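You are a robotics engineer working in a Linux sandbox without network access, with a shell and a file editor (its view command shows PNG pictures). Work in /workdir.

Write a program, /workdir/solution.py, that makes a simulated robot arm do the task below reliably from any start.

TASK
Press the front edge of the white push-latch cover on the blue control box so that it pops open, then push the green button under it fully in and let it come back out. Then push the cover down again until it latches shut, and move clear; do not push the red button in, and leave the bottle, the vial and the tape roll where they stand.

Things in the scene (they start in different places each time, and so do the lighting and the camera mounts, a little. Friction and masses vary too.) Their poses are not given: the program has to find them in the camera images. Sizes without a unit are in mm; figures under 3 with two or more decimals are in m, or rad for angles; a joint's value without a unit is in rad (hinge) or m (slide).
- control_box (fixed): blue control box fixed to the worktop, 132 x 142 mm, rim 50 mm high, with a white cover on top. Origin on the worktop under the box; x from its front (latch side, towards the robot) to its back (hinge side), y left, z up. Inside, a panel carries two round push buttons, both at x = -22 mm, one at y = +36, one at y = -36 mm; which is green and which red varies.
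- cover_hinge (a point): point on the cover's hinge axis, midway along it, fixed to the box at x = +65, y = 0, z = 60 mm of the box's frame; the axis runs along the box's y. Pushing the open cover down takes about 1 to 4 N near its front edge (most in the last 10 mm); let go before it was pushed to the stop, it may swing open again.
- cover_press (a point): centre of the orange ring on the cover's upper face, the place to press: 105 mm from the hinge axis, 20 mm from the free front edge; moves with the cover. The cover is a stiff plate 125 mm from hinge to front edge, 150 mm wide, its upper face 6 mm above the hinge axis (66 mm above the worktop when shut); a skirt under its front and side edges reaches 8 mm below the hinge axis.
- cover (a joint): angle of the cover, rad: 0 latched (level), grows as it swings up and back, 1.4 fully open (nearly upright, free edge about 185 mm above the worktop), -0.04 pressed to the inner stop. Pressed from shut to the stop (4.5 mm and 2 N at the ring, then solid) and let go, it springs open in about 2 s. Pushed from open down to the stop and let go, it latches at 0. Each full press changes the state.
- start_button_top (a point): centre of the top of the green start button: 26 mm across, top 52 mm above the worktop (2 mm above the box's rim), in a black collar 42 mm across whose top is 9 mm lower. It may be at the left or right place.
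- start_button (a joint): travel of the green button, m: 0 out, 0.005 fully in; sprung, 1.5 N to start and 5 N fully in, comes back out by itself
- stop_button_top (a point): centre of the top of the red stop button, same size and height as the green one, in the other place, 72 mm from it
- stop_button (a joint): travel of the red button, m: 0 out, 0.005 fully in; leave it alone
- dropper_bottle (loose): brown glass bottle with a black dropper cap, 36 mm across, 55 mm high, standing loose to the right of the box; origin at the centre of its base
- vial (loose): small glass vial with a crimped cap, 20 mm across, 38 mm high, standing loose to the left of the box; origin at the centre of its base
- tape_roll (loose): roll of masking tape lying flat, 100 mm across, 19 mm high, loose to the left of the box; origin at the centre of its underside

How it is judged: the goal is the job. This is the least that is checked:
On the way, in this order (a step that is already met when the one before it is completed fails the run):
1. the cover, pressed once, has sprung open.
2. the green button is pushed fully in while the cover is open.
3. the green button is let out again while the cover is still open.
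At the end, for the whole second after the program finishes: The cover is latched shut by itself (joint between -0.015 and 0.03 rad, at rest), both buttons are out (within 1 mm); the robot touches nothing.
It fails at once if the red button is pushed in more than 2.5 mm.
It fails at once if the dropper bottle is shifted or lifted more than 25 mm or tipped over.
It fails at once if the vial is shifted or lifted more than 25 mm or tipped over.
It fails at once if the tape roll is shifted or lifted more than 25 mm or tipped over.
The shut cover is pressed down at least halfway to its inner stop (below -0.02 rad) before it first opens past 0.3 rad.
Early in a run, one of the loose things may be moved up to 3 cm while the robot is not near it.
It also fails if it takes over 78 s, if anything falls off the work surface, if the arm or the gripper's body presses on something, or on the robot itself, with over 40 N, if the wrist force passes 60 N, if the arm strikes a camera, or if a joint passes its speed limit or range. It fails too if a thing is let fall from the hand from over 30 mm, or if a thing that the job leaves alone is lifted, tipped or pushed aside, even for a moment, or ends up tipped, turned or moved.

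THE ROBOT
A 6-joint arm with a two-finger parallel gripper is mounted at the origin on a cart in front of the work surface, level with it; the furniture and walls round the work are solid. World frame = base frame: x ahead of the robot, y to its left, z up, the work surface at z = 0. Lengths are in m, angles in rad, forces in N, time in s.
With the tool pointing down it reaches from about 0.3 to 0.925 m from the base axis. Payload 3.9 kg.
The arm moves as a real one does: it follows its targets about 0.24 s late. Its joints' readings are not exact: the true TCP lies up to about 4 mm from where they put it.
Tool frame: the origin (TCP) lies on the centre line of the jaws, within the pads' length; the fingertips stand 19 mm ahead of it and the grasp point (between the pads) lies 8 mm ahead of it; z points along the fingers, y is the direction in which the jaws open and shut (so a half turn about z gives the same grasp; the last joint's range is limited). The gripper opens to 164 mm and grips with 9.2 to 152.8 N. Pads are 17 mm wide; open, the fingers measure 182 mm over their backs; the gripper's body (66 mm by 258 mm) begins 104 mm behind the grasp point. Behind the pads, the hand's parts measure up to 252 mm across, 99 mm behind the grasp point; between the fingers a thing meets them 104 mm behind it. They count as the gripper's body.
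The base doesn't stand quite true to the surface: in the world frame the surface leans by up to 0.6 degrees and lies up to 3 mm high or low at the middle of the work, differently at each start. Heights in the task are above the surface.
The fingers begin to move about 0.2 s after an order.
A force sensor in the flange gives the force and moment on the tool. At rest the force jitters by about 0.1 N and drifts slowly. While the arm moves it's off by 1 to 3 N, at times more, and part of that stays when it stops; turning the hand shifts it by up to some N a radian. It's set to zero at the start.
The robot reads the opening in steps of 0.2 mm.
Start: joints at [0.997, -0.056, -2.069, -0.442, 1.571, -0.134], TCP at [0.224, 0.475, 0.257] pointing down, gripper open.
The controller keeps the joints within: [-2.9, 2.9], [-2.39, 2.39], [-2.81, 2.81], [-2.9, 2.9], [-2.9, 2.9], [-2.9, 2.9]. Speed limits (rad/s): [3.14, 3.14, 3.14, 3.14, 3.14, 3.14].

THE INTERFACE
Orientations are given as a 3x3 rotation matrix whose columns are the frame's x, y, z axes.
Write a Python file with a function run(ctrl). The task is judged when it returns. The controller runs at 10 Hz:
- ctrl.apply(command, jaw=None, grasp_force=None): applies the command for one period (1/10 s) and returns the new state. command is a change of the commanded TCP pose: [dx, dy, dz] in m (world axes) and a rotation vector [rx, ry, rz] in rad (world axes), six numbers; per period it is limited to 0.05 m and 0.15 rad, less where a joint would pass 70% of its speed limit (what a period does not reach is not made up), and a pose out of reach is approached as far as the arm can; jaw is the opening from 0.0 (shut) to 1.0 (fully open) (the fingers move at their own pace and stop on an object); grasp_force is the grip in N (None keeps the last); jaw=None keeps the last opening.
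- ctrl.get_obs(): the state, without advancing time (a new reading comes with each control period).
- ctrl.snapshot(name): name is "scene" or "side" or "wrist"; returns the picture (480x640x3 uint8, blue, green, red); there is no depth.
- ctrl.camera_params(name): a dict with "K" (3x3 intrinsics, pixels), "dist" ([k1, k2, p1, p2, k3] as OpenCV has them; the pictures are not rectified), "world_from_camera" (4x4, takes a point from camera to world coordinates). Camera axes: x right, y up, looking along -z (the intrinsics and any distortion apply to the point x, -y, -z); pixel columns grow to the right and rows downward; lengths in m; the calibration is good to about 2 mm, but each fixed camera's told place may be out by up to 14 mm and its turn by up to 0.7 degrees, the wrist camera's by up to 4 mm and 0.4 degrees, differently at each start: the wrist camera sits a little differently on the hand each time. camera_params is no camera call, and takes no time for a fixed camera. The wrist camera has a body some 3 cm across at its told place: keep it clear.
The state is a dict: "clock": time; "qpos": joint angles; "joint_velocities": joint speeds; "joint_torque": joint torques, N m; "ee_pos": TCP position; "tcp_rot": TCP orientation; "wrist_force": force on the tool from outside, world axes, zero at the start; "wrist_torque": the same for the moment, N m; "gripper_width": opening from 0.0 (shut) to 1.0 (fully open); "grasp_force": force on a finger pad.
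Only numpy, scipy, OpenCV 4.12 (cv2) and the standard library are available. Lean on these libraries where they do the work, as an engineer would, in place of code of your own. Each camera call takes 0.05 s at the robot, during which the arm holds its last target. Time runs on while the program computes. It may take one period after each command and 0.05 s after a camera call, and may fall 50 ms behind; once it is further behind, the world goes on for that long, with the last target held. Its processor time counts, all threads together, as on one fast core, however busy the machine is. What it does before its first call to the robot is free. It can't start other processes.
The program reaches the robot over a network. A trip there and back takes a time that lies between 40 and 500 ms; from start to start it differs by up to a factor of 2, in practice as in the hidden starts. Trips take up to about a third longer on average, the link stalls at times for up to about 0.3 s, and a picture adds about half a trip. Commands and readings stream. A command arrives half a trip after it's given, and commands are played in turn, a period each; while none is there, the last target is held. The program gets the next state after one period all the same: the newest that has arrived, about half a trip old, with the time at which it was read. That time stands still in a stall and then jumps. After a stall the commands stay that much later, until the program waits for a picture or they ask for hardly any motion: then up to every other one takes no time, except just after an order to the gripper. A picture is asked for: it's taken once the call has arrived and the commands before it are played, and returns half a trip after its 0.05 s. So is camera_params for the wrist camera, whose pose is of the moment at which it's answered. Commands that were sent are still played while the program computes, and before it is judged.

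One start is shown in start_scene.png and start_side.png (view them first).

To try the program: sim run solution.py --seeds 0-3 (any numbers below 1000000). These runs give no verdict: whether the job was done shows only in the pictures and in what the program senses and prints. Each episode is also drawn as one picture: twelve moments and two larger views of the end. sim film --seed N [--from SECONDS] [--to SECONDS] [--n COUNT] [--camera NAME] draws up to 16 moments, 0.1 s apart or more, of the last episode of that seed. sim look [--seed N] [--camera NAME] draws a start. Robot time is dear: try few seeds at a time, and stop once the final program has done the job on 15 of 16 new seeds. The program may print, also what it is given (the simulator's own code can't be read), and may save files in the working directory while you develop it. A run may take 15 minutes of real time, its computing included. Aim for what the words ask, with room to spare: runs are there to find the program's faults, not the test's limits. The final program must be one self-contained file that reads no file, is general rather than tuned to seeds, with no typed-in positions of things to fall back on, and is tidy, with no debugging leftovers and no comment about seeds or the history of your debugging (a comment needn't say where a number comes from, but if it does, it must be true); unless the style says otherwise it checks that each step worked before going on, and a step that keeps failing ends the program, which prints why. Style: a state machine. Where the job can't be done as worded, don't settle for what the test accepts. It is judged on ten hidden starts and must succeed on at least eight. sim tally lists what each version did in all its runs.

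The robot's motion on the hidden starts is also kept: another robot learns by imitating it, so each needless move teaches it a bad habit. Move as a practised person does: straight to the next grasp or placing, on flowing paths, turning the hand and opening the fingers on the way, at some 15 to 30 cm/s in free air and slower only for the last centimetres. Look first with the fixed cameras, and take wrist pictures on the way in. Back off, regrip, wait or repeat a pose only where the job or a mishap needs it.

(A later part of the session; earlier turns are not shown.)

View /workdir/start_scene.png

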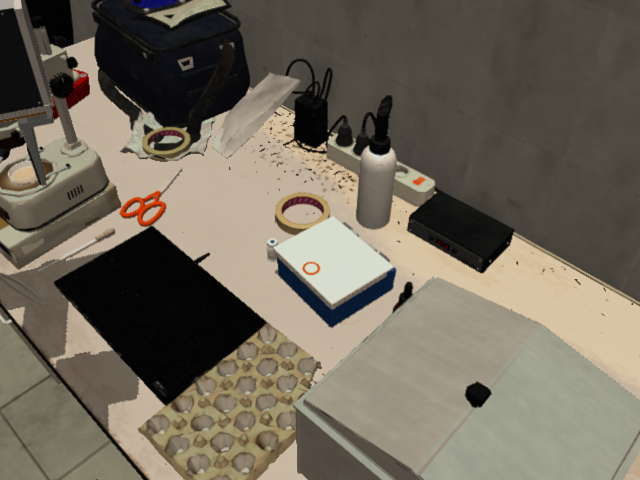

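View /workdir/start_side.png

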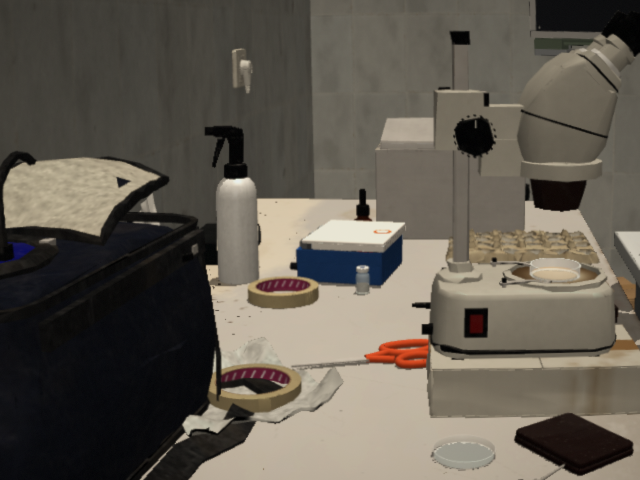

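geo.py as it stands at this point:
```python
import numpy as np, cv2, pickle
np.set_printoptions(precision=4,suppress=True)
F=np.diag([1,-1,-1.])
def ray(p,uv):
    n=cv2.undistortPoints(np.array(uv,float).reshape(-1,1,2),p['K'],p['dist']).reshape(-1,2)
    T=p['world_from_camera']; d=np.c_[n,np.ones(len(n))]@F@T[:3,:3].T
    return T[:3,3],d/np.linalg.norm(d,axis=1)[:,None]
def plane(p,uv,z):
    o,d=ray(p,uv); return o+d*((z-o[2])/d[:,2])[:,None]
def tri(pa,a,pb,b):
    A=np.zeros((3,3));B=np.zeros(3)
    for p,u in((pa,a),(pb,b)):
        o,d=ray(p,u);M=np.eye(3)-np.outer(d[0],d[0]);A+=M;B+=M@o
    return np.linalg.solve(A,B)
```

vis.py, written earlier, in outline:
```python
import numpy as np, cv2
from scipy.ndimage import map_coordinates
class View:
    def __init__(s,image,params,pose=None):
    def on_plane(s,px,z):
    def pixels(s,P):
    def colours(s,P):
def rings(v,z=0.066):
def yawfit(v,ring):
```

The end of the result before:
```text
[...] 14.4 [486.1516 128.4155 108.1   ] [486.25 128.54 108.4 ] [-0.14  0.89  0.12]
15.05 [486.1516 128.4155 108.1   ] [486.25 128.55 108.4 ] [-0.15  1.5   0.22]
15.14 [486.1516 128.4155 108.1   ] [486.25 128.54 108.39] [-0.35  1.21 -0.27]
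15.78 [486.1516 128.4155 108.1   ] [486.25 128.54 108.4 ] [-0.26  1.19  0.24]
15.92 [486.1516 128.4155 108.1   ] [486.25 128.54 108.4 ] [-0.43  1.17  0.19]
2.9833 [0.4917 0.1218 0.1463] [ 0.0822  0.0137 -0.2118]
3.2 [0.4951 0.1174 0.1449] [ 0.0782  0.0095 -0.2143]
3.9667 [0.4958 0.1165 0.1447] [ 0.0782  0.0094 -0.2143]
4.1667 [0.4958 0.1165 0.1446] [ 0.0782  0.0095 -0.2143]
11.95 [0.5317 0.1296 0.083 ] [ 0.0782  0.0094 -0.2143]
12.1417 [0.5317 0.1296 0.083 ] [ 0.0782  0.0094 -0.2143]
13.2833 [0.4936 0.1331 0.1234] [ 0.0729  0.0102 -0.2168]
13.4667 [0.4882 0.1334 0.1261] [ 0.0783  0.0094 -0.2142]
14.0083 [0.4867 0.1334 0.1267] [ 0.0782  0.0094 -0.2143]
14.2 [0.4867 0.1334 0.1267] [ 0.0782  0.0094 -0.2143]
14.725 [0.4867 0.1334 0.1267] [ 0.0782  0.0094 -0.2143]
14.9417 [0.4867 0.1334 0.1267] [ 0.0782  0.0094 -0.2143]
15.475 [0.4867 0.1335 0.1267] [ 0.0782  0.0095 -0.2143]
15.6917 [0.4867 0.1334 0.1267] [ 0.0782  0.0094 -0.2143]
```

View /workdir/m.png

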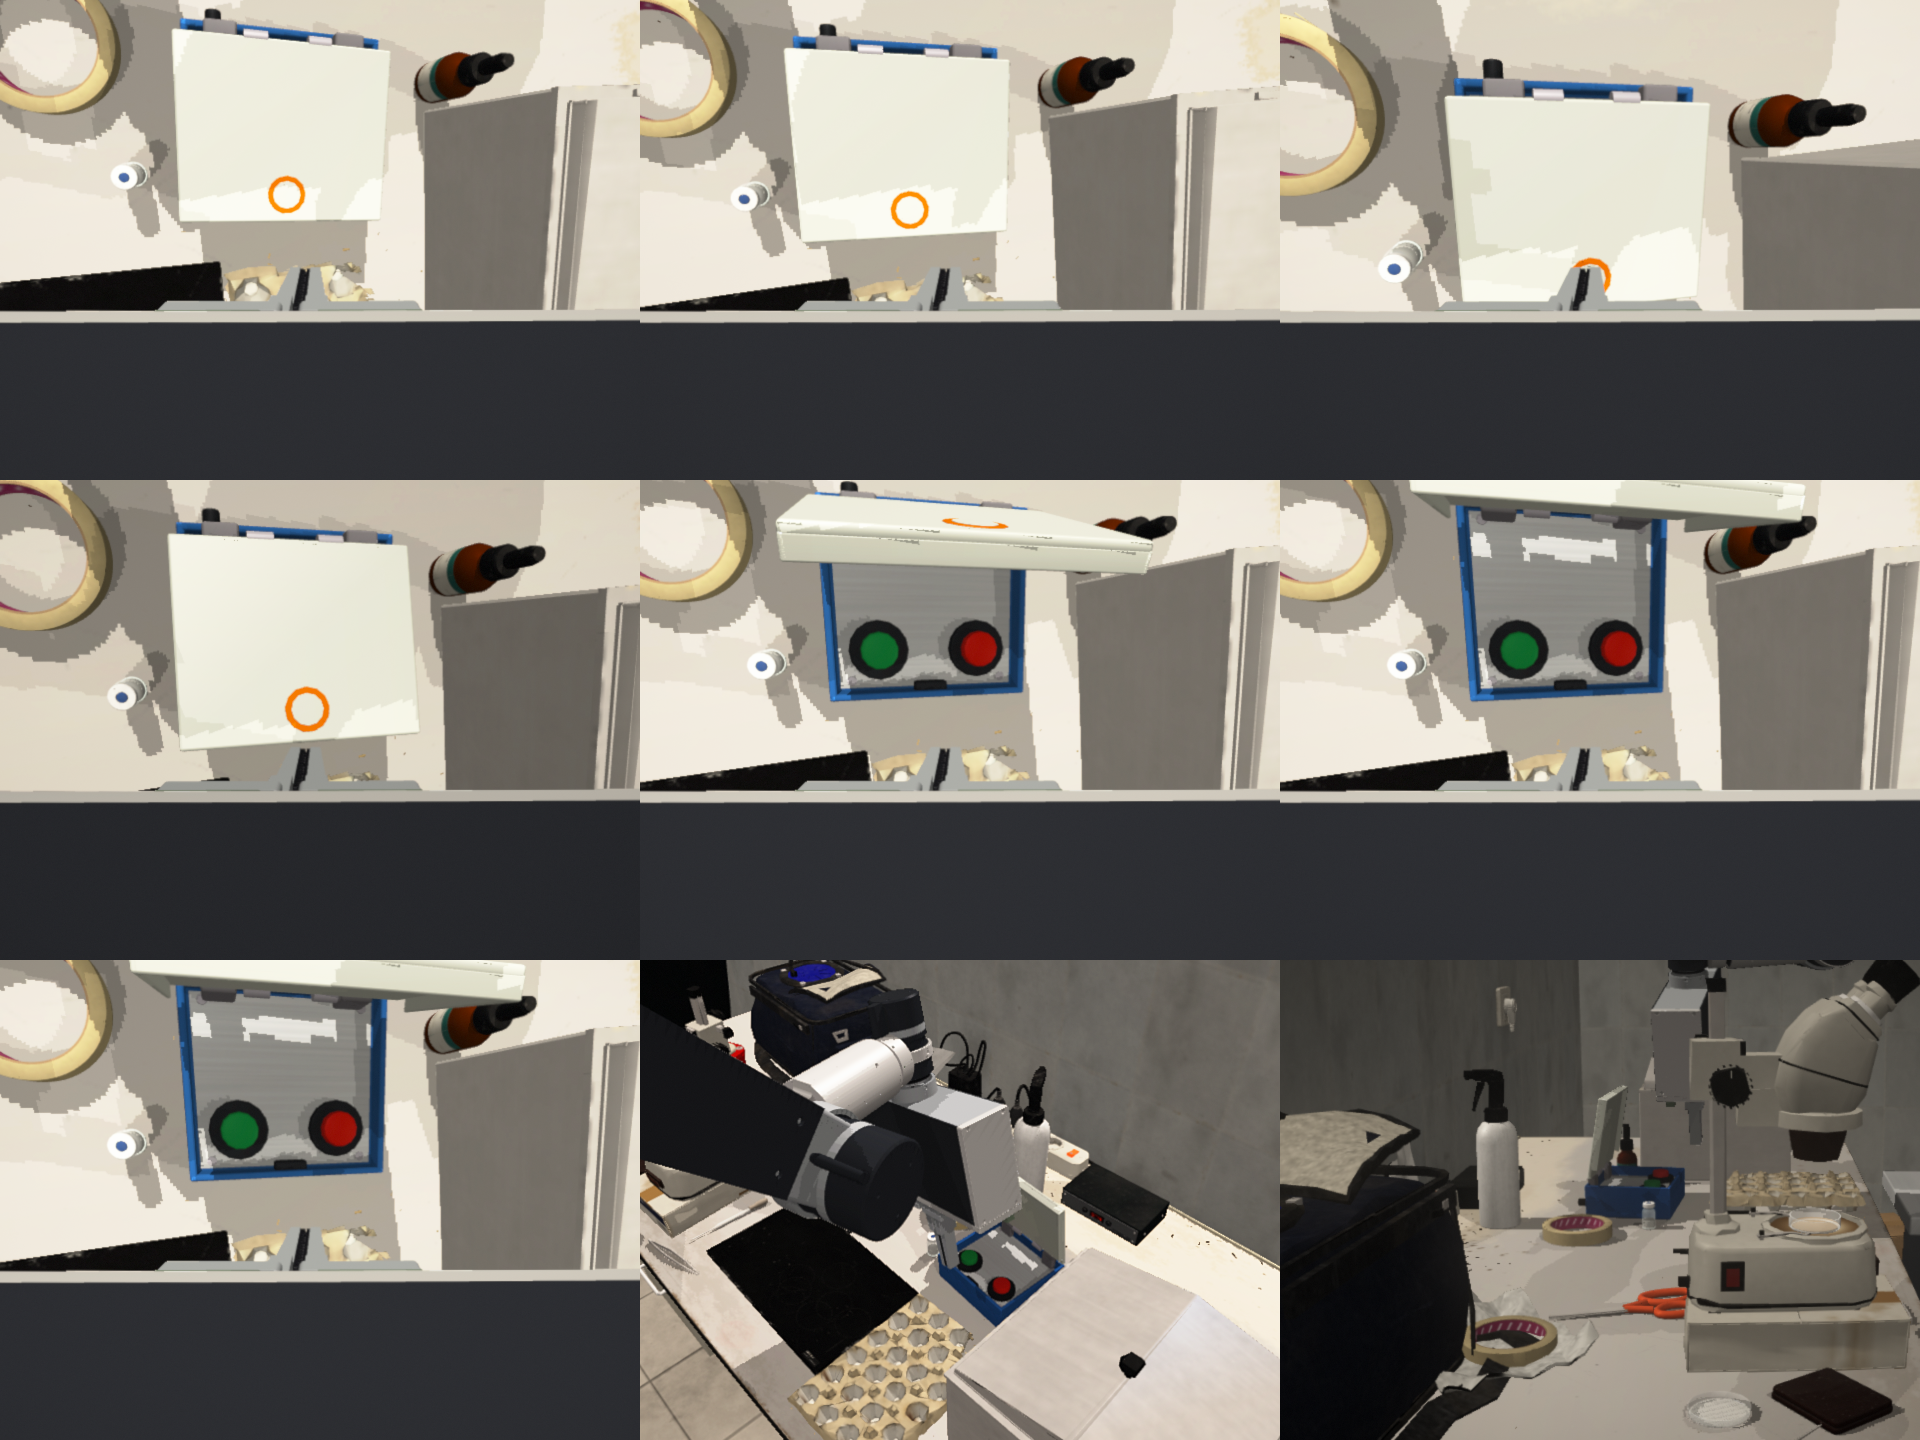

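```bash
cd /workdir; cat > a2.py <<'E'
from geo import *; from vis import *
L,P,ring,yaw=pickle.load(open('d/e1.pkl','rb'))
for t,o in L[30:96]: print(round(o['clock'],2),np.round((o['ee_pos']+o['tcp_rot'][:,2]*.019)[2]*1000,2),np.round(o['wrist_force'],2),np.round(o['wrist_torque'],3),np.round(o['joint_torque'],2))
def TT(o):
    T=np.eye(4);T[:3,:3]=o['tcp_rot'];T[:3,3]=o['ee_pos'];return T
M=np.linalg.inv(TT(P[1][4]))@P[1][3]['world_from_camera']
for k in 0,1:
    n,im,a,p,b=P[k]; print(rings(View(im,p,TT(a)@M)),a['joint_velocities'])
for k in 4,5,6:
    n,im,a,p,b=P[k];v=View(im,p);h=cv2.cvtColor(im,cv2.COLOR_BGR2HSV)
    print(h[170,238],h[168,340],h[100,184],h[100,380],h[218,290],plane(p,[[238,170],[340,168]],.054))
cv2.imwrite('m.png',np.hstack([cv2.resize(P[5][1][0:240,160:400],None,fx=4,fy=4),cv2.resize(P[2][1][200:320,250:370],None,fx=8,fy=8)]))
E
python3 a2.py
```

View /workdir/m.png

```text
4.47 126.25 [-0.95  1.31  0.22] [ 0.561 -0.053 -0.015] [ -2.7  -26.16  28.36  -8.49  -1.13   0.31]
4.57 125.66 [-0.85  1.21  0.3 ] [ 0.577 -0.055 -0.02 ] [ -1.76 -25.75  28.14  -8.49  -1.06   0.3 ]
4.65 124.26 [-1.22  1.13  0.89] [ 0.568 -0.03  -0.026] [  0.11 -24.58  27.95  -8.58  -1.01   0.25]
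4.78 118.83 [-0.82  1.28  0.89] [ 0.54  -0.035 -0.025] [  2.79 -25.28  27.8   -8.59  -1.05   0.2 ]
4.88 112.95 [-0.85  0.43  1.15] [ 0.562 -0.043 -0.015] [  2.75 -27.2   27.45  -8.62  -0.96   0.27]
4.97 105.34 [-0.98  1.11  1.08] [ 0.582 -0.054 -0.015] [  2.73 -29.73  27.15  -8.48  -0.81   0.26]
5.08 97.39 [-0.65  0.7   0.23] [ 0.615 -0.093 -0.007] [  2.83 -32.36  26.72  -8.47  -0.66   0.26]
5.17 90.73 [-0.6   1.02  0.61] [ 0.612 -0.115 -0.004] [  2.82 -34.66  26.29  -8.38  -0.72   0.27]
5.28 84.77 [0.03 1.07 0.48] [ 0.626 -0.109 -0.004] [  2.84 -36.39  26.02  -8.35  -0.45   0.24]
5.38 81.68 [ 0.22  0.99 -0.25] [ 0.613 -0.089 -0.   ] [  2.81 -35.92  25.9   -8.36  -0.44   0.3 ]
5.45 80.58 [ 0.04  1.12 -0.31] [ 0.592 -0.092 -0.006] [  2.8  -35.11  25.82  -8.43  -0.48   0.21]
5.54 79.96 [-0.2   1.05  0.22] [ 0.596 -0.067 -0.008] [  2.75 -34.45  25.75  -8.44  -0.39   0.3 ]
5.67 79.61 [-0.18  0.87  0.11] [ 0.607 -0.072 -0.017] [  2.74 -34.13  25.82  -8.47  -0.38   0.29]
5.72 79.53 [-0.19  0.87  0.42] [ 0.595 -0.075 -0.007] [  2.81 -34.15  25.7   -8.43  -0.41   0.31]
5.88 79.37 [-0.29  1.03  0.53] [ 0.579 -0.061 -0.007] [  2.8  -33.98  25.55  -8.43  -0.35   0.25]
5.97 79.24 [-0.36  1.21  0.4 ] [ 0.57  -0.06  -0.018] [  2.71 -34.02  24.94  -8.51  -0.38   0.24]
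6.08 79.03 [-0.5   1.43  0.17] [ 0.578 -0.072 -0.009] [  2.64 -34.06  23.7   -8.48  -0.39   0.38]
6.17 78.86 [-0.41  1.11  0.5 ] [ 0.579 -0.064 -0.014] [  2.68 -34.05  22.56  -8.47  -0.4    0.25]
6.26 78.7 [-0.57  1.08  0.59] [ 0.592 -0.056 -0.005] [  2.64 -34.08  21.09  -8.43  -0.41   0.29]
6.35 78.54 [-0.57  1.05  0.53] [ 0.574 -0.064 -0.013] [  2.66 -34.11  19.33  -8.54  -0.41   0.3 ]
6.47 78.11 [-0.61  0.83  0.56] [ 0.591 -0.068 -0.016] [  2.65 -34.12  19.23  -8.5   -0.33   0.25]
6.58 77.6 [-0.42  0.58  0.34] [ 0.607 -0.07  -0.002] [  2.67 -34.17  19.16  -8.39  -0.42   0.23]
6.67 77.23 [-0.46  0.53  0.44] [ 0.595 -0.065 -0.011] [  2.66 -34.11  19.25  -8.4   -0.41   0.26]
6.78 76.86 [-0.74  0.87  0.35] [ 0.578 -0.062 -0.011] [  2.62 -34.18  19.16  -8.5   -0.45   0.22]
6.88 76.54 [-0.59  1.02  0.53] [ 0.588 -0.062 -0.018] [  2.61 -34.24  19.12  -8.45  -0.37   0.23]
6.94 76.34 [-0.65  0.92  0.59] [ 0.595 -0.067 -0.014] [  2.6  -34.16  19.05  -8.45  -0.31   0.3 ]
7.07 75.94 [-0.43  0.55  0.6 ] [ 0.576 -0.071 -0.005] [  2.63 -34.2   19.11  -8.44  -0.37   0.31]
7.12 75.77 [-0.7   1.06  0.6 ] [ 0.578 -0.074 -0.016] [  2.61 -34.15  19.08  -8.51  -0.33   0.27]
7.22 75.47 [-0.08  1.09  1.15] [ 0.573 -0.059 -0.017] [  2.57 -34.28  19.03  -8.48  -0.38   0.3 ]
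7.22 75.47 [-0.08  1.09  1.15] [ 0.573 -0.059 -0.017] [  2.57 -34.28  19.03  -8.48  -0.38   0.3 ]
7.47 74.71 [-0.49  1.22  0.9 ] [ 0.575 -0.064 -0.011] [  2.56 -34.29  18.96  -8.48  -0.49   0.28]
7.58 74.43 [-0.56  1.27  0.97] [ 0.578 -0.06  -0.023] [  2.53 -34.42  19.08  -8.46  -0.33   0.25]
7.64 74.32 [-0.28  1.22  0.96] [ 0.577 -0.062 -0.008] [  2.55 -34.27  18.98  -8.46  -0.39   0.29]
7.73 74.12 [-0.48  1.36  0.79] [ 0.581 -0.057 -0.012] [  2.5  -34.22  18.98  -8.46  -0.34   0.26]
7.88 73.73 [-0.25  1.27  0.99] [ 0.573 -0.059 -0.008] [  2.6  -34.29  18.96  -8.48  -0.44   0.26]
7.97 73.5 [-0.32  1.17  0.98] [ 0.583 -0.053 -0.008] [  2.52 -34.3   18.85  -8.41  -0.39   0.26]
8.06 73.22 [-0.18  1.27  0.89] [ 0.573 -0.058 -0.011] [  2.49 -34.28  18.9   -8.55  -0.41   0.34]
8.18 72.87 [-0.56  1.2   0.77] [ 0.573 -0.062 -0.021] [  2.44 -34.32  18.88  -8.43  -0.44   0.24]
8.28 72.59 [-0.01  1.3   0.97] [ 0.568 -0.057 -0.01 ] [  2.5  -34.31  18.84  -8.4   -0.4    0.31]
8.28 72.56 [-0.11  1.22  0.93] [ 0.581 -0.06   0.001] [  2.47 -34.34  18.88  -8.46  -0.36   0.29]
8.28 72.56 [-0.11  1.22  0.93] [ 0.581 -0.06   0.001] [  2.47 -34.34  18.88  -8.46  -0.36   0.29]
8.56 71.74 [-0.31  1.34  0.39] [ 0.583 -0.06   0.001] [  2.39 -34.44  18.79  -8.41  -0.35   0.19]
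8.68 71.38 [-0.29  1.43  0.71] [ 0.583 -0.054 -0.011] [  2.41 -34.41  18.83  -8.51  -0.36   0.15]
8.77 71.12 [-0.01  1.22  0.65] [ 0.588 -0.063 -0.007] [  2.44 -34.45  18.76  -8.5   -0.41   0.25]
8.88 70.79 [-0.16  1.12  0.52] [ 0.577 -0.063 -0.   ] [  2.41 -34.46  18.8   -8.46  -0.41   0.28]
8.97 70.53 [-0.05  0.69  0.59] [ 0.581 -0.057 -0.005] [  2.36 -34.48  18.72  -8.43  -0.32   0.33]
9.07 70.21 [0.04 0.84 0.93] [ 0.572 -0.055 -0.01 ] [  2.34 -34.49  18.78  -8.46  -0.36   0.38]
9.18 69.97 [-1.21  0.55  2.82] [ 0.415  0.313 -0.087] [  2.34 -33.47  18.59  -8.42  -0.3    0.32]
9.28 69.68 [-0.95  0.92  2.24] [ 0.444  0.272 -0.072] [  2.36 -33.68  18.58  -8.47  -0.39   0.28]
9.38 69.35 [-1.03  1.06  2.55] [ 0.459  0.281 -0.075] [  2.36 -33.78  18.72  -8.47  -0.38   0.24]
9.47 69.03 [-1.25  1.12  2.4 ] [ 0.471  0.29  -0.09 ] [  2.3  -33.75  18.65  -8.41  -0.32   0.28]
9.57 68.71 [-1.67  1.1   2.39] [ 0.474  0.301 -0.096] [  2.33 -33.75  18.58  -8.43  -0.31   0.27]
9.64 68.5 [-1.86  0.88  2.54] [ 0.454  0.307 -0.094] [  2.38 -33.78  18.64  -8.52  -0.37   0.29]
9.78 68.06 [-1.57  0.89  2.38] [ 0.452  0.341 -0.101] [  2.29 -33.84  18.72  -8.57  -0.37   0.33]
9.88 67.78 [-1.82  0.74  2.47] [ 0.468  0.374 -0.103] [  2.22 -33.89  18.64  -8.55  -0.43   0.27]
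9.97 67.47 [-1.79  1.04  2.51] [ 0.447  0.395 -0.119] [  2.27 -33.91  18.78  -8.53  -0.39   0.33]
10.07 67.19 [-1.91  1.11  2.38] [ 0.458  0.386 -0.104] [  2.21 -33.99  18.76  -8.58  -0.34   0.28]
10.18 66.85 [-2.31  0.7   2.55] [ 0.448  0.405 -0.109] [  2.21 -33.91  18.81  -8.59  -0.39   0.2 ]
10.28 66.55 [-2.22  1.22  2.51] [ 0.451  0.452 -0.127] [  2.21 -33.94  18.86  -8.65  -0.39   0.24]
10.38 66.26 [-2.24  0.82  2.41] [ 0.441  0.459 -0.127] [  2.16 -34.07  18.83  -8.71  -0.41   0.29]
10.48 65.95 [-2.6   0.89  2.46] [ 0.437  0.493 -0.135] [  2.15 -34.08  18.92  -8.69  -0.45   0.2 ]
10.58 65.65 [-2.59  0.83  2.21] [ 0.427  0.504 -0.135] [  2.19 -34.1   18.86  -8.63  -0.43   0.32]
10.68 65.36 [-3.8   0.76  3.39] [ 0.342  0.749 -0.21 ] [  2.12 -33.72  18.88  -8.7   -0.42   0.25]
10.78 65.2 [-6.42  0.74  7.67] [ 0.042  1.516 -0.379] [  2.15 -32.02  18.96  -8.79  -0.52   0.34]
10.86 65.08 [-9.09  0.84 11.94] [-0.238  2.268 -0.555] [  2.19 -30.39  18.87  -8.93  -0.47   0.23]
10.93 64.98 [-11.33   0.11  15.1 ] [-0.572  2.912 -0.704] [  1.7  -29.03  18.89  -8.84  -0.41   0.28]
[(array([0.5362, 0.1172, 0.066 ]), np.float64(0.011867730578043766), np.float64(0.0010534932757783528), 505)] [-0.0824  0.0799  0.0369 -0.0352 -0.0273  0.0664]
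[(array([0.6555, 0.2578, 0.066 ]), np.float64(0.01321761048719047), np.float64(0.000829114829281868), 58), (array([0.531 , 0.1245, 0.066 ]), np.float64(0.011966952557875997), np.float64(0.001038819233990227), 511)] [-0.0019  0.0022 -0.0009 -0.0024  0.0002  0.0019]
[ 69 213 104] [  2 245 153] [106 185 106] [106 181  86] [ 20  34 175] [[0.5525 0.1601 0.054 ]
 [0.5466 0.088  0.054 ]]
[ 69 211 105] [  2 238 153] [106 183 106] [105 186  85] [ 22  32 173] [[0.5525 0.1601 0.054 ]
 [0.5466 0.088  0.054 ]]
[ 70 216 104] [  2 240 153] [106 185 106] [106 186  85] [ 20  32 174] [[0.5525 0.1601 0.054 ]
 [0.5466 0.088  0.054 ]]
```

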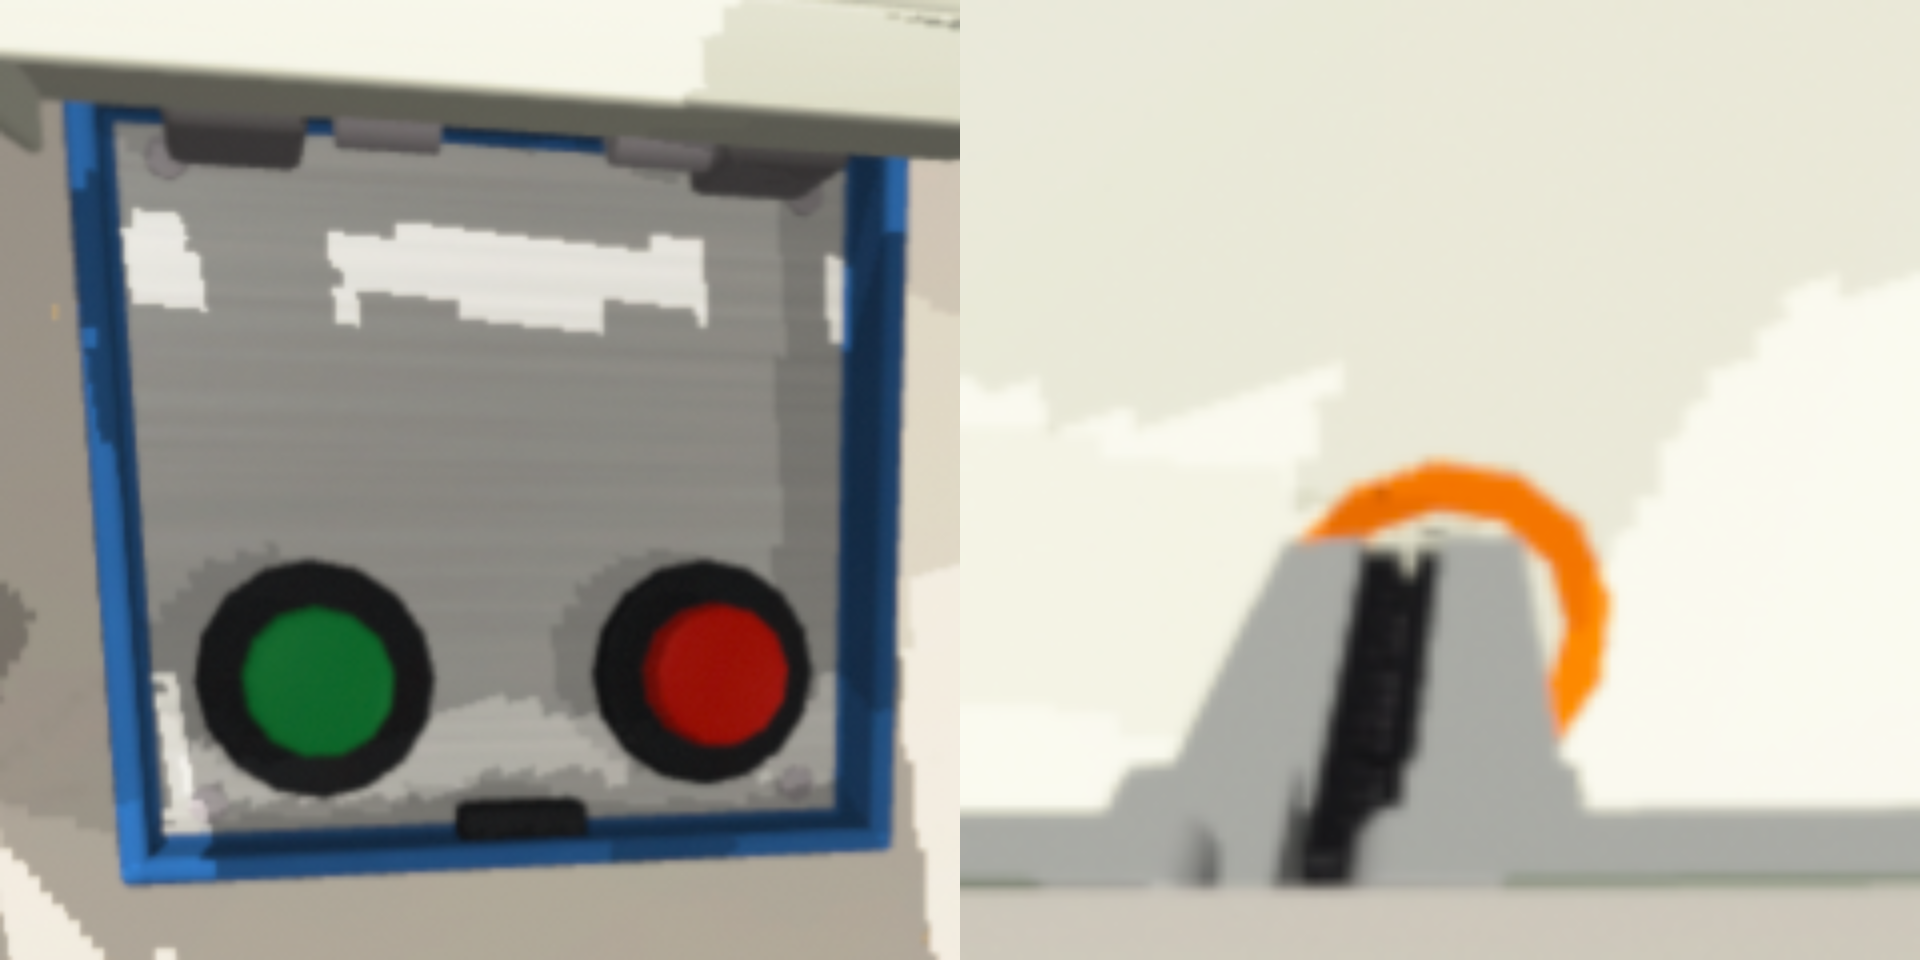

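```bash
cd /workdir; cat > solution.py <<'E'
"""Open the push-latch cover, push the green button, and latch the cover again.

The shut fingers serve as one fingertip. The scene camera finds the box, the wrist camera
refines its place and checks the cover, and the first press measures its height by touch.
"""
from collections import deque

import cv2
import numpy as np
from scipy.interpolate import BSpline
from scipy.ndimage import gaussian_filter1d
from scipy.spatial.transform import Rotation

# The box, in its own frame (m, rad).
HINGE_X, HINGE_Z = 0.065, 0.060
COVER_LENGTH, COVER_WIDTH, COVER_FACE = 0.125, 0.150, 0.006
COVER_Z, COVER_TRAVEL, COVER_OPEN = 0.066, 0.0045, 1.4
RING_X, RING_RADIUS = -0.040, 0.012
BUTTON_X, BUTTON_Y, BUTTON_Z = -0.022, 0.036, 0.052
BUTTON_RADIUS, BUTTON_HEIGHT, BUTTON_TRAVEL = 0.013, 0.009, 0.005
RIM_Y, RIM_Z = 0.071, 0.050
HEIGHT_DOUBT = 0.009            # of the box, before it has been touched

# The hand. Low down it leans to the left, which keeps its wide body off the tall case to the
# right of the box; behind the cover it stands upright, which keeps it above the spray bottle.
LEAN = np.radians(20)
TIP = np.array([0.0, -0.006, 0.019])    # tool frame: on the fingertips, near their low edge
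TIP_HALF_WIDTH = 0.0085

# Motion (m, s).
PERIOD = 0.1
FREE_SPEED, COVER_SPEED, PRESS_SPEED, SEEK_SPEED = 0.28, 0.16, 0.025, 0.010
ACCELERATION = 0.55
PICTURE_AGE = 0.1               # by which a picture precedes the reading that follows it

# Pressing. Contact is stiff and readings come late, so the force is bounded by limiting how far
# the target may run ahead of the newest reading.
FREE_LEAD = COVER_TRAVEL + 0.0009       # while nothing is touched, the soft travel lies ahead
CONTACT_LEAD = 0.0009
STOP_LEAD = 0.0005                      # past a stop of known height
CREEP_SPEED = 0.0003
STOP_TOLERANCE = 0.0025
CONTACT_STIFFNESS = 37e3                # N per m of read position, against a stop
TOUCH_FORCE, TOUCH_MOMENT = 1.0, 0.10
STOP_FORCE, RELEASED_FORCE, BUMP_FORCE = 8.5, 4.5, 20.0

MAX_TRIES = 3


class Abort(Exception):
    """The job cannot go on."""


class Box:
    """The box's frame in the world, placed by one known point and the heading."""

    def __init__(self, local, world, yaw):
        self.yaw = yaw
        self.axes = Rotation.from_euler("z", yaw).as_matrix()
        self.origin = world - self.axes @ local

    def to_world(self, local):
        return self.origin + np.asarray(local) @ self.axes.T

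    def pose(self, x, y, z, lean=LEAN):
        """Hand pose (x, y, z, yaw, lean), square to the box, with the fingertip at this point."""
        return np.r_[self.to_world([x, y, z]), self.yaw, lean]


# ---------------------------------------------------------------------------------- vision

class View:
    """A picture with the camera's calibration and pose."""

    def __init__(self, image, params, world_from_camera):
        self.image = image
        self.K = np.asarray(params["K"], float)
        self.dist = np.asarray(params["dist"], float)
        pose = np.asarray(world_from_camera, float)
        self.origin = pose[:3, 3]
        self.axes = pose[:3, :3] @ np.diag([1.0, -1.0, -1.0])

    def on_plane(self, pixels, z):
        """World points at height z that are seen at these pixels."""
        flat = cv2.undistortPoints(pixels.astype(float).reshape(-1, 1, 2), self.K, self.dist)
        rays = np.c_[flat.reshape(-1, 2), np.ones(len(flat))] @ self.axes.T
        return self.origin + rays * (z - self.origin[2]) / rays[:, 2:]

    def colours(self, points):
        """Colours seen at a rows x columns x 3 grid of world points."""
        local = (points.reshape(-1, 3) - self.origin) @ self.axes
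        pixels = cv2.projectPoints(local, np.zeros(3), np.zeros(3), self.K, self.dist)[0]
        pixels = pixels.reshape(*points.shape[:2], 2).astype(np.float32)
        return cv2.remap(self.image, pixels, None, cv2.INTER_LINEAR)

    def blobs(self, mask, z):
        """The patches of a mask, each as its world points at height z."""
        joined = cv2.dilate(mask.astype(np.uint8), np.ones((3, 3), np.uint8))
        count, labels, stats, _ = cv2.connectedComponentsWithStats(joined)
        for label in range(1, count):
            left, top, width, height, area = stats[label]
            if 60 < area < 5000:
                window = np.s_[top:top + height, left:left + width]
                rows, columns = np.nonzero((labels[window] == label) & mask[window])
                yield self.on_plane(np.c_[columns + left, rows + top], z)


def find_rings(view, z):
    """Centres of the orange circles of the ring's size that lie level at height z."""
    blue, green, red = cv2.split(view.image.astype(np.float32))
    orange = (blue < 0.58 * red) & (green < 0.82 * red) & (red > 60)
    centres = []
    for points in view.blobs(orange, z):
        xy = points[:, :2]
        fit = np.linalg.lstsq(np.c_[2 * xy, np.ones(len(xy))], (xy ** 2).sum(1), rcond=None)[0]
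        radii = np.linalg.norm(xy - fit[:2], axis=1)
        if abs(radii.mean() - RING_RADIUS) < 0.002 and radii.std() < 0.0025:
            centres.append(np.r_[fit[:2], z])
    return centres


def find_ring_near(view, box, reach):
    """The ring's centre, if it is seen within reach of where the shut cover would have it."""
    expected = box.to_world([RING_X, 0, COVER_Z])
    near = [c for c in find_rings(view, expected[2]) if np.linalg.norm(c - expected) < reach]
    return min(near, key=lambda c: np.linalg.norm(c - expected), default=None)


def fit_outline(view, ring):
    """(score up to 1, heading) of the cover's outline that best fits round this ring."""
    along = np.linspace(-0.9, 0.9, 14)
    edges, normals = [], []
    for sign in (-1, 1):
        edges += [(sign * COVER_LENGTH + 1j * along * COVER_WIDTH) / 2,
                  (along * COVER_LENGTH + 1j * sign * COVER_WIDTH) / 2]
        normals += [np.full(len(along), sign), np.full(len(along), 1j * sign)]
    edges = np.concatenate(edges) + HINGE_X - COVER_LENGTH / 2 - RING_X
    normals = np.concatenate(normals)
    yaws = np.radians(np.arange(-60, 61))
    face = view.colours(ring.reshape(1, 1, 3)).astype(float)

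    def unlike_face(offset):
        flat = np.outer(np.exp(1j * yaws), edges + offset * normals)
        seen = view.colours(ring + np.dstack([flat.real, flat.imag, np.zeros(flat.shape)]))
        return np.minimum(np.abs(seen - face).sum(2) / (0.12 * face.sum() + 1), 1).mean(1)

    scores = np.mean([unlike_face(d) - unlike_face(-d) for d in (0.003, 0.006)], axis=0)
    scores = gaussian_filter1d(scores, 1.5)
    return scores.max(), yaws[scores.argmax()]


def find_box(view):
    """The box, from the ring and the outline of its shut cover, or None."""
    fits = [(*fit_outline(view, ring), ring) for ring in find_rings(view, COVER_Z)]
    score, yaw, ring = max(fits, key=lambda fit: fit[0], default=(0, None, None))
    return Box([RING_X, 0, COVER_Z], ring, yaw) if score > 0.25 else None


def find_buttons(view, box):
    """(the box as the two buttons place it, y of the green one), or None."""
    hue, saturation, value = cv2.split(cv2.cvtColor(view.image, cv2.COLOR_BGR2HSV))
    vivid = (saturation > 90) & (value > 30)
    z = BUTTON_Z - BUTTON_HEIGHT / 2        # a button's outline is centred halfway up its side
    places = box.to_world([[BUTTON_X, BUTTON_Y, z], [BUTTON_X, -BUTTON_Y, z]])

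    def button(mask):
        for points in view.blobs(mask & vivid, places[0, 2]):
            centre = points.mean(0)
            radius = np.sqrt(2 * points.var(0).sum())
            misses = np.linalg.norm(places - centre, axis=1)
            if abs(radius - BUTTON_RADIUS) < 0.004 and misses.min() < 0.02:
                return centre, misses.argmin()
        return None, None

    green, green_place = button((hue > 40) & (hue < 92))
    red, red_place = button((hue < 10) | (hue > 168))
    if green is None or red is None or green_place == red_place:
        return None
    side = 1 if green_place == 0 else -1
    left = side * (green - red)
    if abs(np.linalg.norm(left) - 2 * BUTTON_Y) > 0.006:
        return None
    return Box([BUTTON_X, 0, z], (green + red) / 2, np.arctan2(-left[0], left[1])), side * BUTTON_Y


def cover_is_open(view, box):
    """Whether the blue rim shows near the hinge, where only an upright cover leaves it in sight."""
    across = np.linspace(RIM_Y - 0.010, RIM_Y + 0.006, 16)
    points = box.to_world([[[0.040, side * y, RIM_Z] for y in across] for side in (-1, 1)])
    hue, saturation, _ = cv2.split(cv2.cvtColor(view.colours(points), cv2.COLOR_BGR2HSV))
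    return bool(((hue > 92) & (hue < 130) & (saturation > 90)).any(1).all())


# ---------------------------------------------------------------------------------- motion

def hand_rotation(pose):
    return Rotation.from_euler("ZX", [pose[3], np.pi - pose[4]])


def tip_of(state):
    return np.asarray(state["ee_pos"]) + np.asarray(state["tcp_rot"]) @ TIP


def tool_frame(state):
    frame = np.eye(4)
    frame[:3, :3], frame[:3, 3] = state["tcp_rot"], state["ee_pos"]
    return frame


def plan_path(poses, speeds, end_speed):
    """One pose per period on a smooth curve that rounds off the given poses.

    speeds holds the top speed near each pose; acceleration along and across the path is limited.
    """
    degree = min(2, len(poses) - 1)
    knots = np.r_[[0] * degree, np.linspace(0, 1, len(poses) - degree + 1), [1] * degree]
    curve = BSpline(knots, np.c_[poses, speeds], degree)(np.linspace(0, 1, 300))
    moves = np.diff(curve[:, :3], axis=0)
    lengths = np.linalg.norm(moves, axis=1) + 1e-9
    bends = np.linalg.norm(np.diff(moves / lengths[:, None], axis=0), axis=1) / lengths[1:]
    limits = np.minimum(curve[1:-1, 5], np.sqrt(ACCELERATION / (bends + 1e-6)))
    limits = np.r_[PRESS_SPEED, limits, end_speed] ** 2
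    gain = 2 * ACCELERATION * np.r_[0, np.cumsum(lengths)]
    rising = np.minimum.accumulate(limits - gain) + gain
    falling = np.minimum.accumulate((limits + gain)[::-1])[::-1] - gain
    speed = np.sqrt(np.maximum(np.minimum(rising, falling), 1e-8))
    times = np.r_[0, np.cumsum(2 * lengths / (speed[:-1] + speed[1:]))]
    ticks = np.linspace(0, times[-1], int(np.ceil(times[-1] / PERIOD)) + 1)[1:]
    return np.column_stack([np.interp(ticks, times, curve[:, i]) for i in range(5)])


class TouchSensor:
    """Tells a light touch by a step in the force or moment from their latest free readings."""

    def __init__(self):
        self.free = deque(maxlen=5)

    def touching(self, state):
        reading = np.r_[state["wrist_force"][2], state["wrist_torque"]]
        if self.free:
            change = reading - np.median(self.free, axis=0)
            if change[0] > TOUCH_FORCE or np.linalg.norm(change[1:]) > TOUCH_MOMENT:
                return True
        self.free.append(reading)
        return False


class Arm:
    """Moves the fingertip through poses (x, y, z, yaw, lean) and takes the pictures."""

    def __init__(self, ctrl):
        self.ctrl = ctrl
        self.wrist_params = ctrl.camera_params("wrist")
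        self.state = ctrl.get_obs()
        tool = tool_frame(self.state)
        self.camera_mount = np.linalg.inv(tool) @ self.wrist_params["world_from_camera"]
        self.target_position, self.target_rotation = tool[:3, 3], Rotation.from_matrix(tool[:3, :3])
        self.pose = np.r_[tip_of(self.state), np.arctan2(tool[1, 0], tool[0, 0]), 0.0]
        self.trail = deque(maxlen=12)
        self.force_zero = np.zeros(3)

    def force(self):
        return np.asarray(self.state["wrist_force"]) - self.force_zero

    def zero_force(self):
        self.force_zero = np.array(self.state["wrist_force"])

    def step(self, pose):
        rotation = hand_rotation(pose)
        position = pose[:3] - rotation.apply(TIP)
        turn = (rotation * self.target_rotation.inv()).as_rotvec()
        self.state = self.ctrl.apply(np.r_[position - self.target_position, turn], jaw=0.0)
        self.target_position, self.target_rotation, self.pose = position, rotation, pose
        self.trail.append(pose)

    def hold(self, seconds):
        for _ in range(round(seconds / PERIOD)):
            self.step(self.pose)

    def move(self, poses, speeds=FREE_SPEED, end_speed=0.0):
        """Follow a smooth path from here by way of these poses; back out if it hits something."""
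        speeds = np.broadcast_to(speeds, len(poses))
        was_free = False
        for pose in plan_path(np.vstack([self.pose, *poses]), np.r_[speeds[0], speeds], end_speed):
            self.step(pose)
            force = np.linalg.norm(self.force())
            if was_free and force > BUMP_FORCE:
                for earlier in list(self.trail)[-2::-1]:
                    self.step(earlier)
                raise Abort(f"the hand ran into something ({force:.0f} N)")
            was_free = was_free or force < RELEASED_FORCE

    def press(self, stop_z, doubt=None):
        """Push straight down to a solid stop; returns its height, or None if it is not where due.

        With a doubt about stop_z, the hand feels for the start of the cover's soft travel.
        """
        sensor = TouchSensor() if doubt else None
        speed = SEEK_SPEED if doubt else PRESS_SPEED
        tolerance = STOP_TOLERANCE + (doubt or 0.0)
        floor = self.pose[2] if doubt else stop_z - STOP_LEAD
        while self.force()[2] < STOP_FORCE:
            z = tip_of(self.state)[2]
            if self.pose[2] < stop_z - tolerance:
                return None
            free = sensor is not None and not sensor.touching(self.state)
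            floor = min(floor, z - (FREE_LEAD if free else CONTACT_LEAD))
            drop = np.clip(self.pose[2] - floor, CREEP_SPEED * PERIOD, speed * PERIOD)
            self.step(self.pose - [0, 0, drop, 0, 0])
        z = tip_of(self.state)[2] + self.force()[2] / CONTACT_STIFFNESS
        return z if abs(z - stop_z) < tolerance else None

    def scene_view(self):
        params = self.ctrl.camera_params("scene")
        return View(self.ctrl.snapshot("scene"), params, params["world_from_camera"])

    def wrist_view(self):
        """A wrist picture, posed between the readings before and after it."""
        before = self.state
        image = self.ctrl.snapshot("wrist")
        self.state = self.ctrl.get_obs()
        share = PICTURE_AGE / max(self.state["clock"] - before["clock"], PICTURE_AGE)
        tool = share * tool_frame(before) + (1 - share) * tool_frame(self.state)
        return View(image, self.wrist_params, tool @ self.camera_mount)


# ---------------------------------------------------------------------------------- the job

class Job:
    """The state machine. Each state is a method that returns the next state, or None at the end."""

    def __init__(self, ctrl):
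        self.arm = Arm(ctrl)
        self.box = None
        self.height_doubt = HEIGHT_DOUBT
        self.green_y = None
        self.button_pushed = False
        self.failures = {}

    def run(self):
        state = self.locate_box
        while state is not None:
            state = state()

    def retry(self, state, why):
        """Go on with this state after a failure, unless the same failure keeps coming."""
        self.failures[why] = self.failures.get(why, 0) + 1
        if self.failures[why] >= MAX_TRIES:
            raise Abort(f"{why} ({MAX_TRIES} tries)")
        print(f"Trying again: {why}")
        return state

    def leave_cover(self, height):
        """Lift off the ring and draw back out of the cover's swing."""
        self.arm.move([self.box.pose(RING_X, 0, COVER_Z + 0.7 * height),
                       self.box.pose(RING_X - 0.040, 0, COVER_Z + height)])

    def locate_box(self):
        self.box = find_box(self.arm.scene_view())
        if self.box is None:
            return self.retry(self.locate_box, "the scene camera does not show the shut cover")
        return self.approach

    def approach(self):
        """Swing over to the box and come down to where the wrist camera sees the ring."""
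        self.arm.move([self.box.pose(RING_X - 0.020, 0, COVER_Z + 0.115),
                       self.box.pose(RING_X - 0.020, 0, COVER_Z + 0.050)])
        return self.sight_ring

    def sight_ring(self):
        ring = find_ring_near(self.arm.wrist_view(), self.box, reach=0.045)
        if ring is None:
            return self.retry(self.sight_ring, "the wrist camera does not show the ring")
        self.box = Box([RING_X, 0, COVER_Z], ring, self.box.yaw)
        self.arm.zero_force()
        return self.press_cover

    def press_cover(self):
        """Press the ring to the stop, which also gives the box's height, and let go."""
        start = COVER_Z + (self.height_doubt or 0.004)
        self.arm.move([self.box.pose(RING_X, 0, start + 0.020), self.box.pose(RING_X, 0, start)],
                      end_speed=SEEK_SPEED)
        due = self.box.origin[2] + COVER_Z - COVER_TRAVEL
        stop_z = self.arm.press(due, self.height_doubt)
        if stop_z is not None:
            self.box.origin[2] += stop_z - due
            self.height_doubt = None
        self.leave_cover(0.040)
        return self.await_opening

    def await_opening(self):
        """Watch the cover spring open and find the buttons under it."""
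        self.arm.hold(1.2)
        self.arm.zero_force()
        for _ in range(6):
            view = self.arm.wrist_view()
            found = find_buttons(view, self.box)
            if found and cover_is_open(view, found[0]):
                if self.height_doubt:
                    raise Abort("the cover opened, but its stop was not felt")
                self.box, self.green_y = found
                return self.close_cover if self.button_pushed else self.push_button
            if find_ring_near(view, self.box, reach=0.010) is not None:
                if self.button_pushed:
                    return None
                return self.retry(self.press_cover, "the cover did not spring open")
            self.arm.hold(0.2)
        raise Abort("the cover is neither shut nor fully open with both buttons in sight")

    def push_button(self):
        self.arm.move([self.box.pose(BUTTON_X, self.green_y, BUTTON_Z + 0.050),
                       self.box.pose(BUTTON_X, self.green_y, BUTTON_Z + 0.025),
                       self.box.pose(BUTTON_X, self.green_y, BUTTON_Z + 0.004)],
                      end_speed=PRESS_SPEED)
        if self.arm.press(self.box.origin[2] + BUTTON_Z - BUTTON_TRAVEL) is None:
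            self.arm.move([self.box.pose(BUTTON_X, self.green_y, COVER_Z + 0.040),
                           self.box.pose(RING_X - 0.040, 0, COVER_Z + 0.040)])
            return self.retry(self.await_opening, "the green button's stop was not felt")
        self.button_pushed = True
        return self.close_cover

    def close_cover(self):
        """Rise off the button, hook over the cover's edge and sweep it down to its stop."""
        here = (self.arm.pose[:3] - self.box.origin) @ self.box.axes
        over = [self.box.pose(here[0], here[1], 0.140),
                self.box.pose(0.008, 0, 0.212, lean=LEAN / 3),
                self.box.pose(0.082, 0, 0.212, lean=0.0),
                self.box.pose(0.082, 0, 0.165, lean=0.0)]
        sweep = []
        for share in np.linspace(0, 1, 9):
            # The fingertip's near edge bears on the cover; its middle ends up on the ring.
            angle = COVER_OPEN + share * (0.04 - COVER_OPEN)
            radius = HINGE_X - RING_X + share * TIP_HALF_WIDTH
            x = HINGE_X - radius * np.cos(angle) + COVER_FACE * np.sin(angle) + TIP_HALF_WIDTH
            z = HINGE_Z + radius * np.sin(angle) + COVER_FACE * np.cos(angle)
            sweep.append(self.box.pose(x, 0, z, lean=LEAN * min(1.0, 1.3 * share)))
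        self.arm.move(over + sweep, [FREE_SPEED] * len(over) + [COVER_SPEED] * len(sweep),
                      end_speed=PRESS_SPEED)
        if self.arm.press(self.box.origin[2] + COVER_Z - COVER_TRAVEL) is None:
            self.leave_cover(0.040)
            return self.retry(self.await_opening, "the cover's stop was not felt on closing")
        self.leave_cover(0.060)
        return self.check_latched

    def check_latched(self):
        """An unlatched cover has risen by now, taking the ring from its place."""
        self.arm.hold(0.5)
        if find_ring_near(self.arm.wrist_view(), self.box, reach=0.006) is None:
            return self.retry(self.await_opening, "the cover did not latch")
        if np.linalg.norm(self.arm.force()) > RELEASED_FORCE:
            raise Abort("the hand still feels a force after moving clear")
        return None


def run(ctrl):
    try:
        Job(ctrl).run()
    except Abort as why:
        print(f"Stopped: {why}")
    else:
        print("Done: the green button was pushed and the cover is latched.")
E
cat > tail.py <<'E'

import pickle as _pk, time as _tm
_run=run
def run(ctrl):
    L=[];P=[];E=[]
    st=Arm.step;wv=Arm.wrist_view;sv=Arm.scene_view;pr=Arm.press;J=[]
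    def step(s,p): st(s,p);L.append((p.copy(),s.state))
    def w(s): v=wv(s);P.append((s.state['clock'],v.__dict__));return v
    def sc(s): v=sv(s);P.append((0,v.__dict__));return v
    def press(s,z,d=None):
        a=len(L);r=pr(s,z,d);E.append((a,len(L),z,r,s.force_zero.copy(),J[0].box.origin.copy(),J[0].box.yaw,J[0].green_y));return r
    ji=Job.__init__
    def init(s,c): ji(s,c);J.append(s)
    Arm.step=step;Arm.wrist_view=w;Arm.scene_view=sc;Arm.press=press;Job.__init__=init
    try:_run(ctrl)
    finally:
        key=int(P[0][1]['image'].sum());_pk.dump((L,P,E),open(f'd/r_{key}.pkl','wb'))
        print('key',key,'pics',[round(p[0],1) for p in P])
        for a,b,z,r,f0,o,yaw,g in E:
            F=np.array([l[1]['wrist_force']-f0 for l in L[a:b+12]])
            print('press t=%.1f n=%d err=%s Fz=%.1f F=%.1f'%(L[a][1]['clock'],b-a,None if r is None else round((r-z)*1e3,2),F[:,2].max(),np.linalg.norm(F,axis=1).max()),np.round(o*1e3,1),round(np.degrees(yaw),1),g)
E
cat > a3.py <<'E'
from geo import *
L,P,ring,yaw=pickle.load(open('d/e1.pkl','rb'))
print(tri(P[1][3],[537,95],P[5][3],[602,77]),tri(P[1][3],[537,95],P[7][3],[1141-640,1139-960]))
E
python3 a3.py; cat solution.py tail.py > dev.py; sim run dev.py --seeds 25
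```

```text
[0.5869 0.0054 0.1875] [0.6265 0.0079 0.2585]
seed 25: ran (19.62 s)
  peaks (forces smoothed over 0.04 s; joint_speed as a share of its limit): {'wrist_N': 13.98, 'joint_speed': 0.17}
  printed:
    Done: the green button was pushed and the cover is latched.
    key 89452102 pics [0, 3.0, 9.2, 18.2]
    press t=3.8 n=32 err=2.46 Fz=13.3 F=15.4 [566.7 126.1   0. ] -6.0 None
    press t=10.4 n=19 err=-0.26 Fz=11.1 F=12.2 [571.3 122.    2.5] -4.7 0.036
    press t=15.3 n=14 err=0.17 Fz=11.6 F=12.2 [571.3 122.    2.5] -4.7 0.036
seed 25 drawn, picture: /workdir/pics/film_3_25.png
1 run
```

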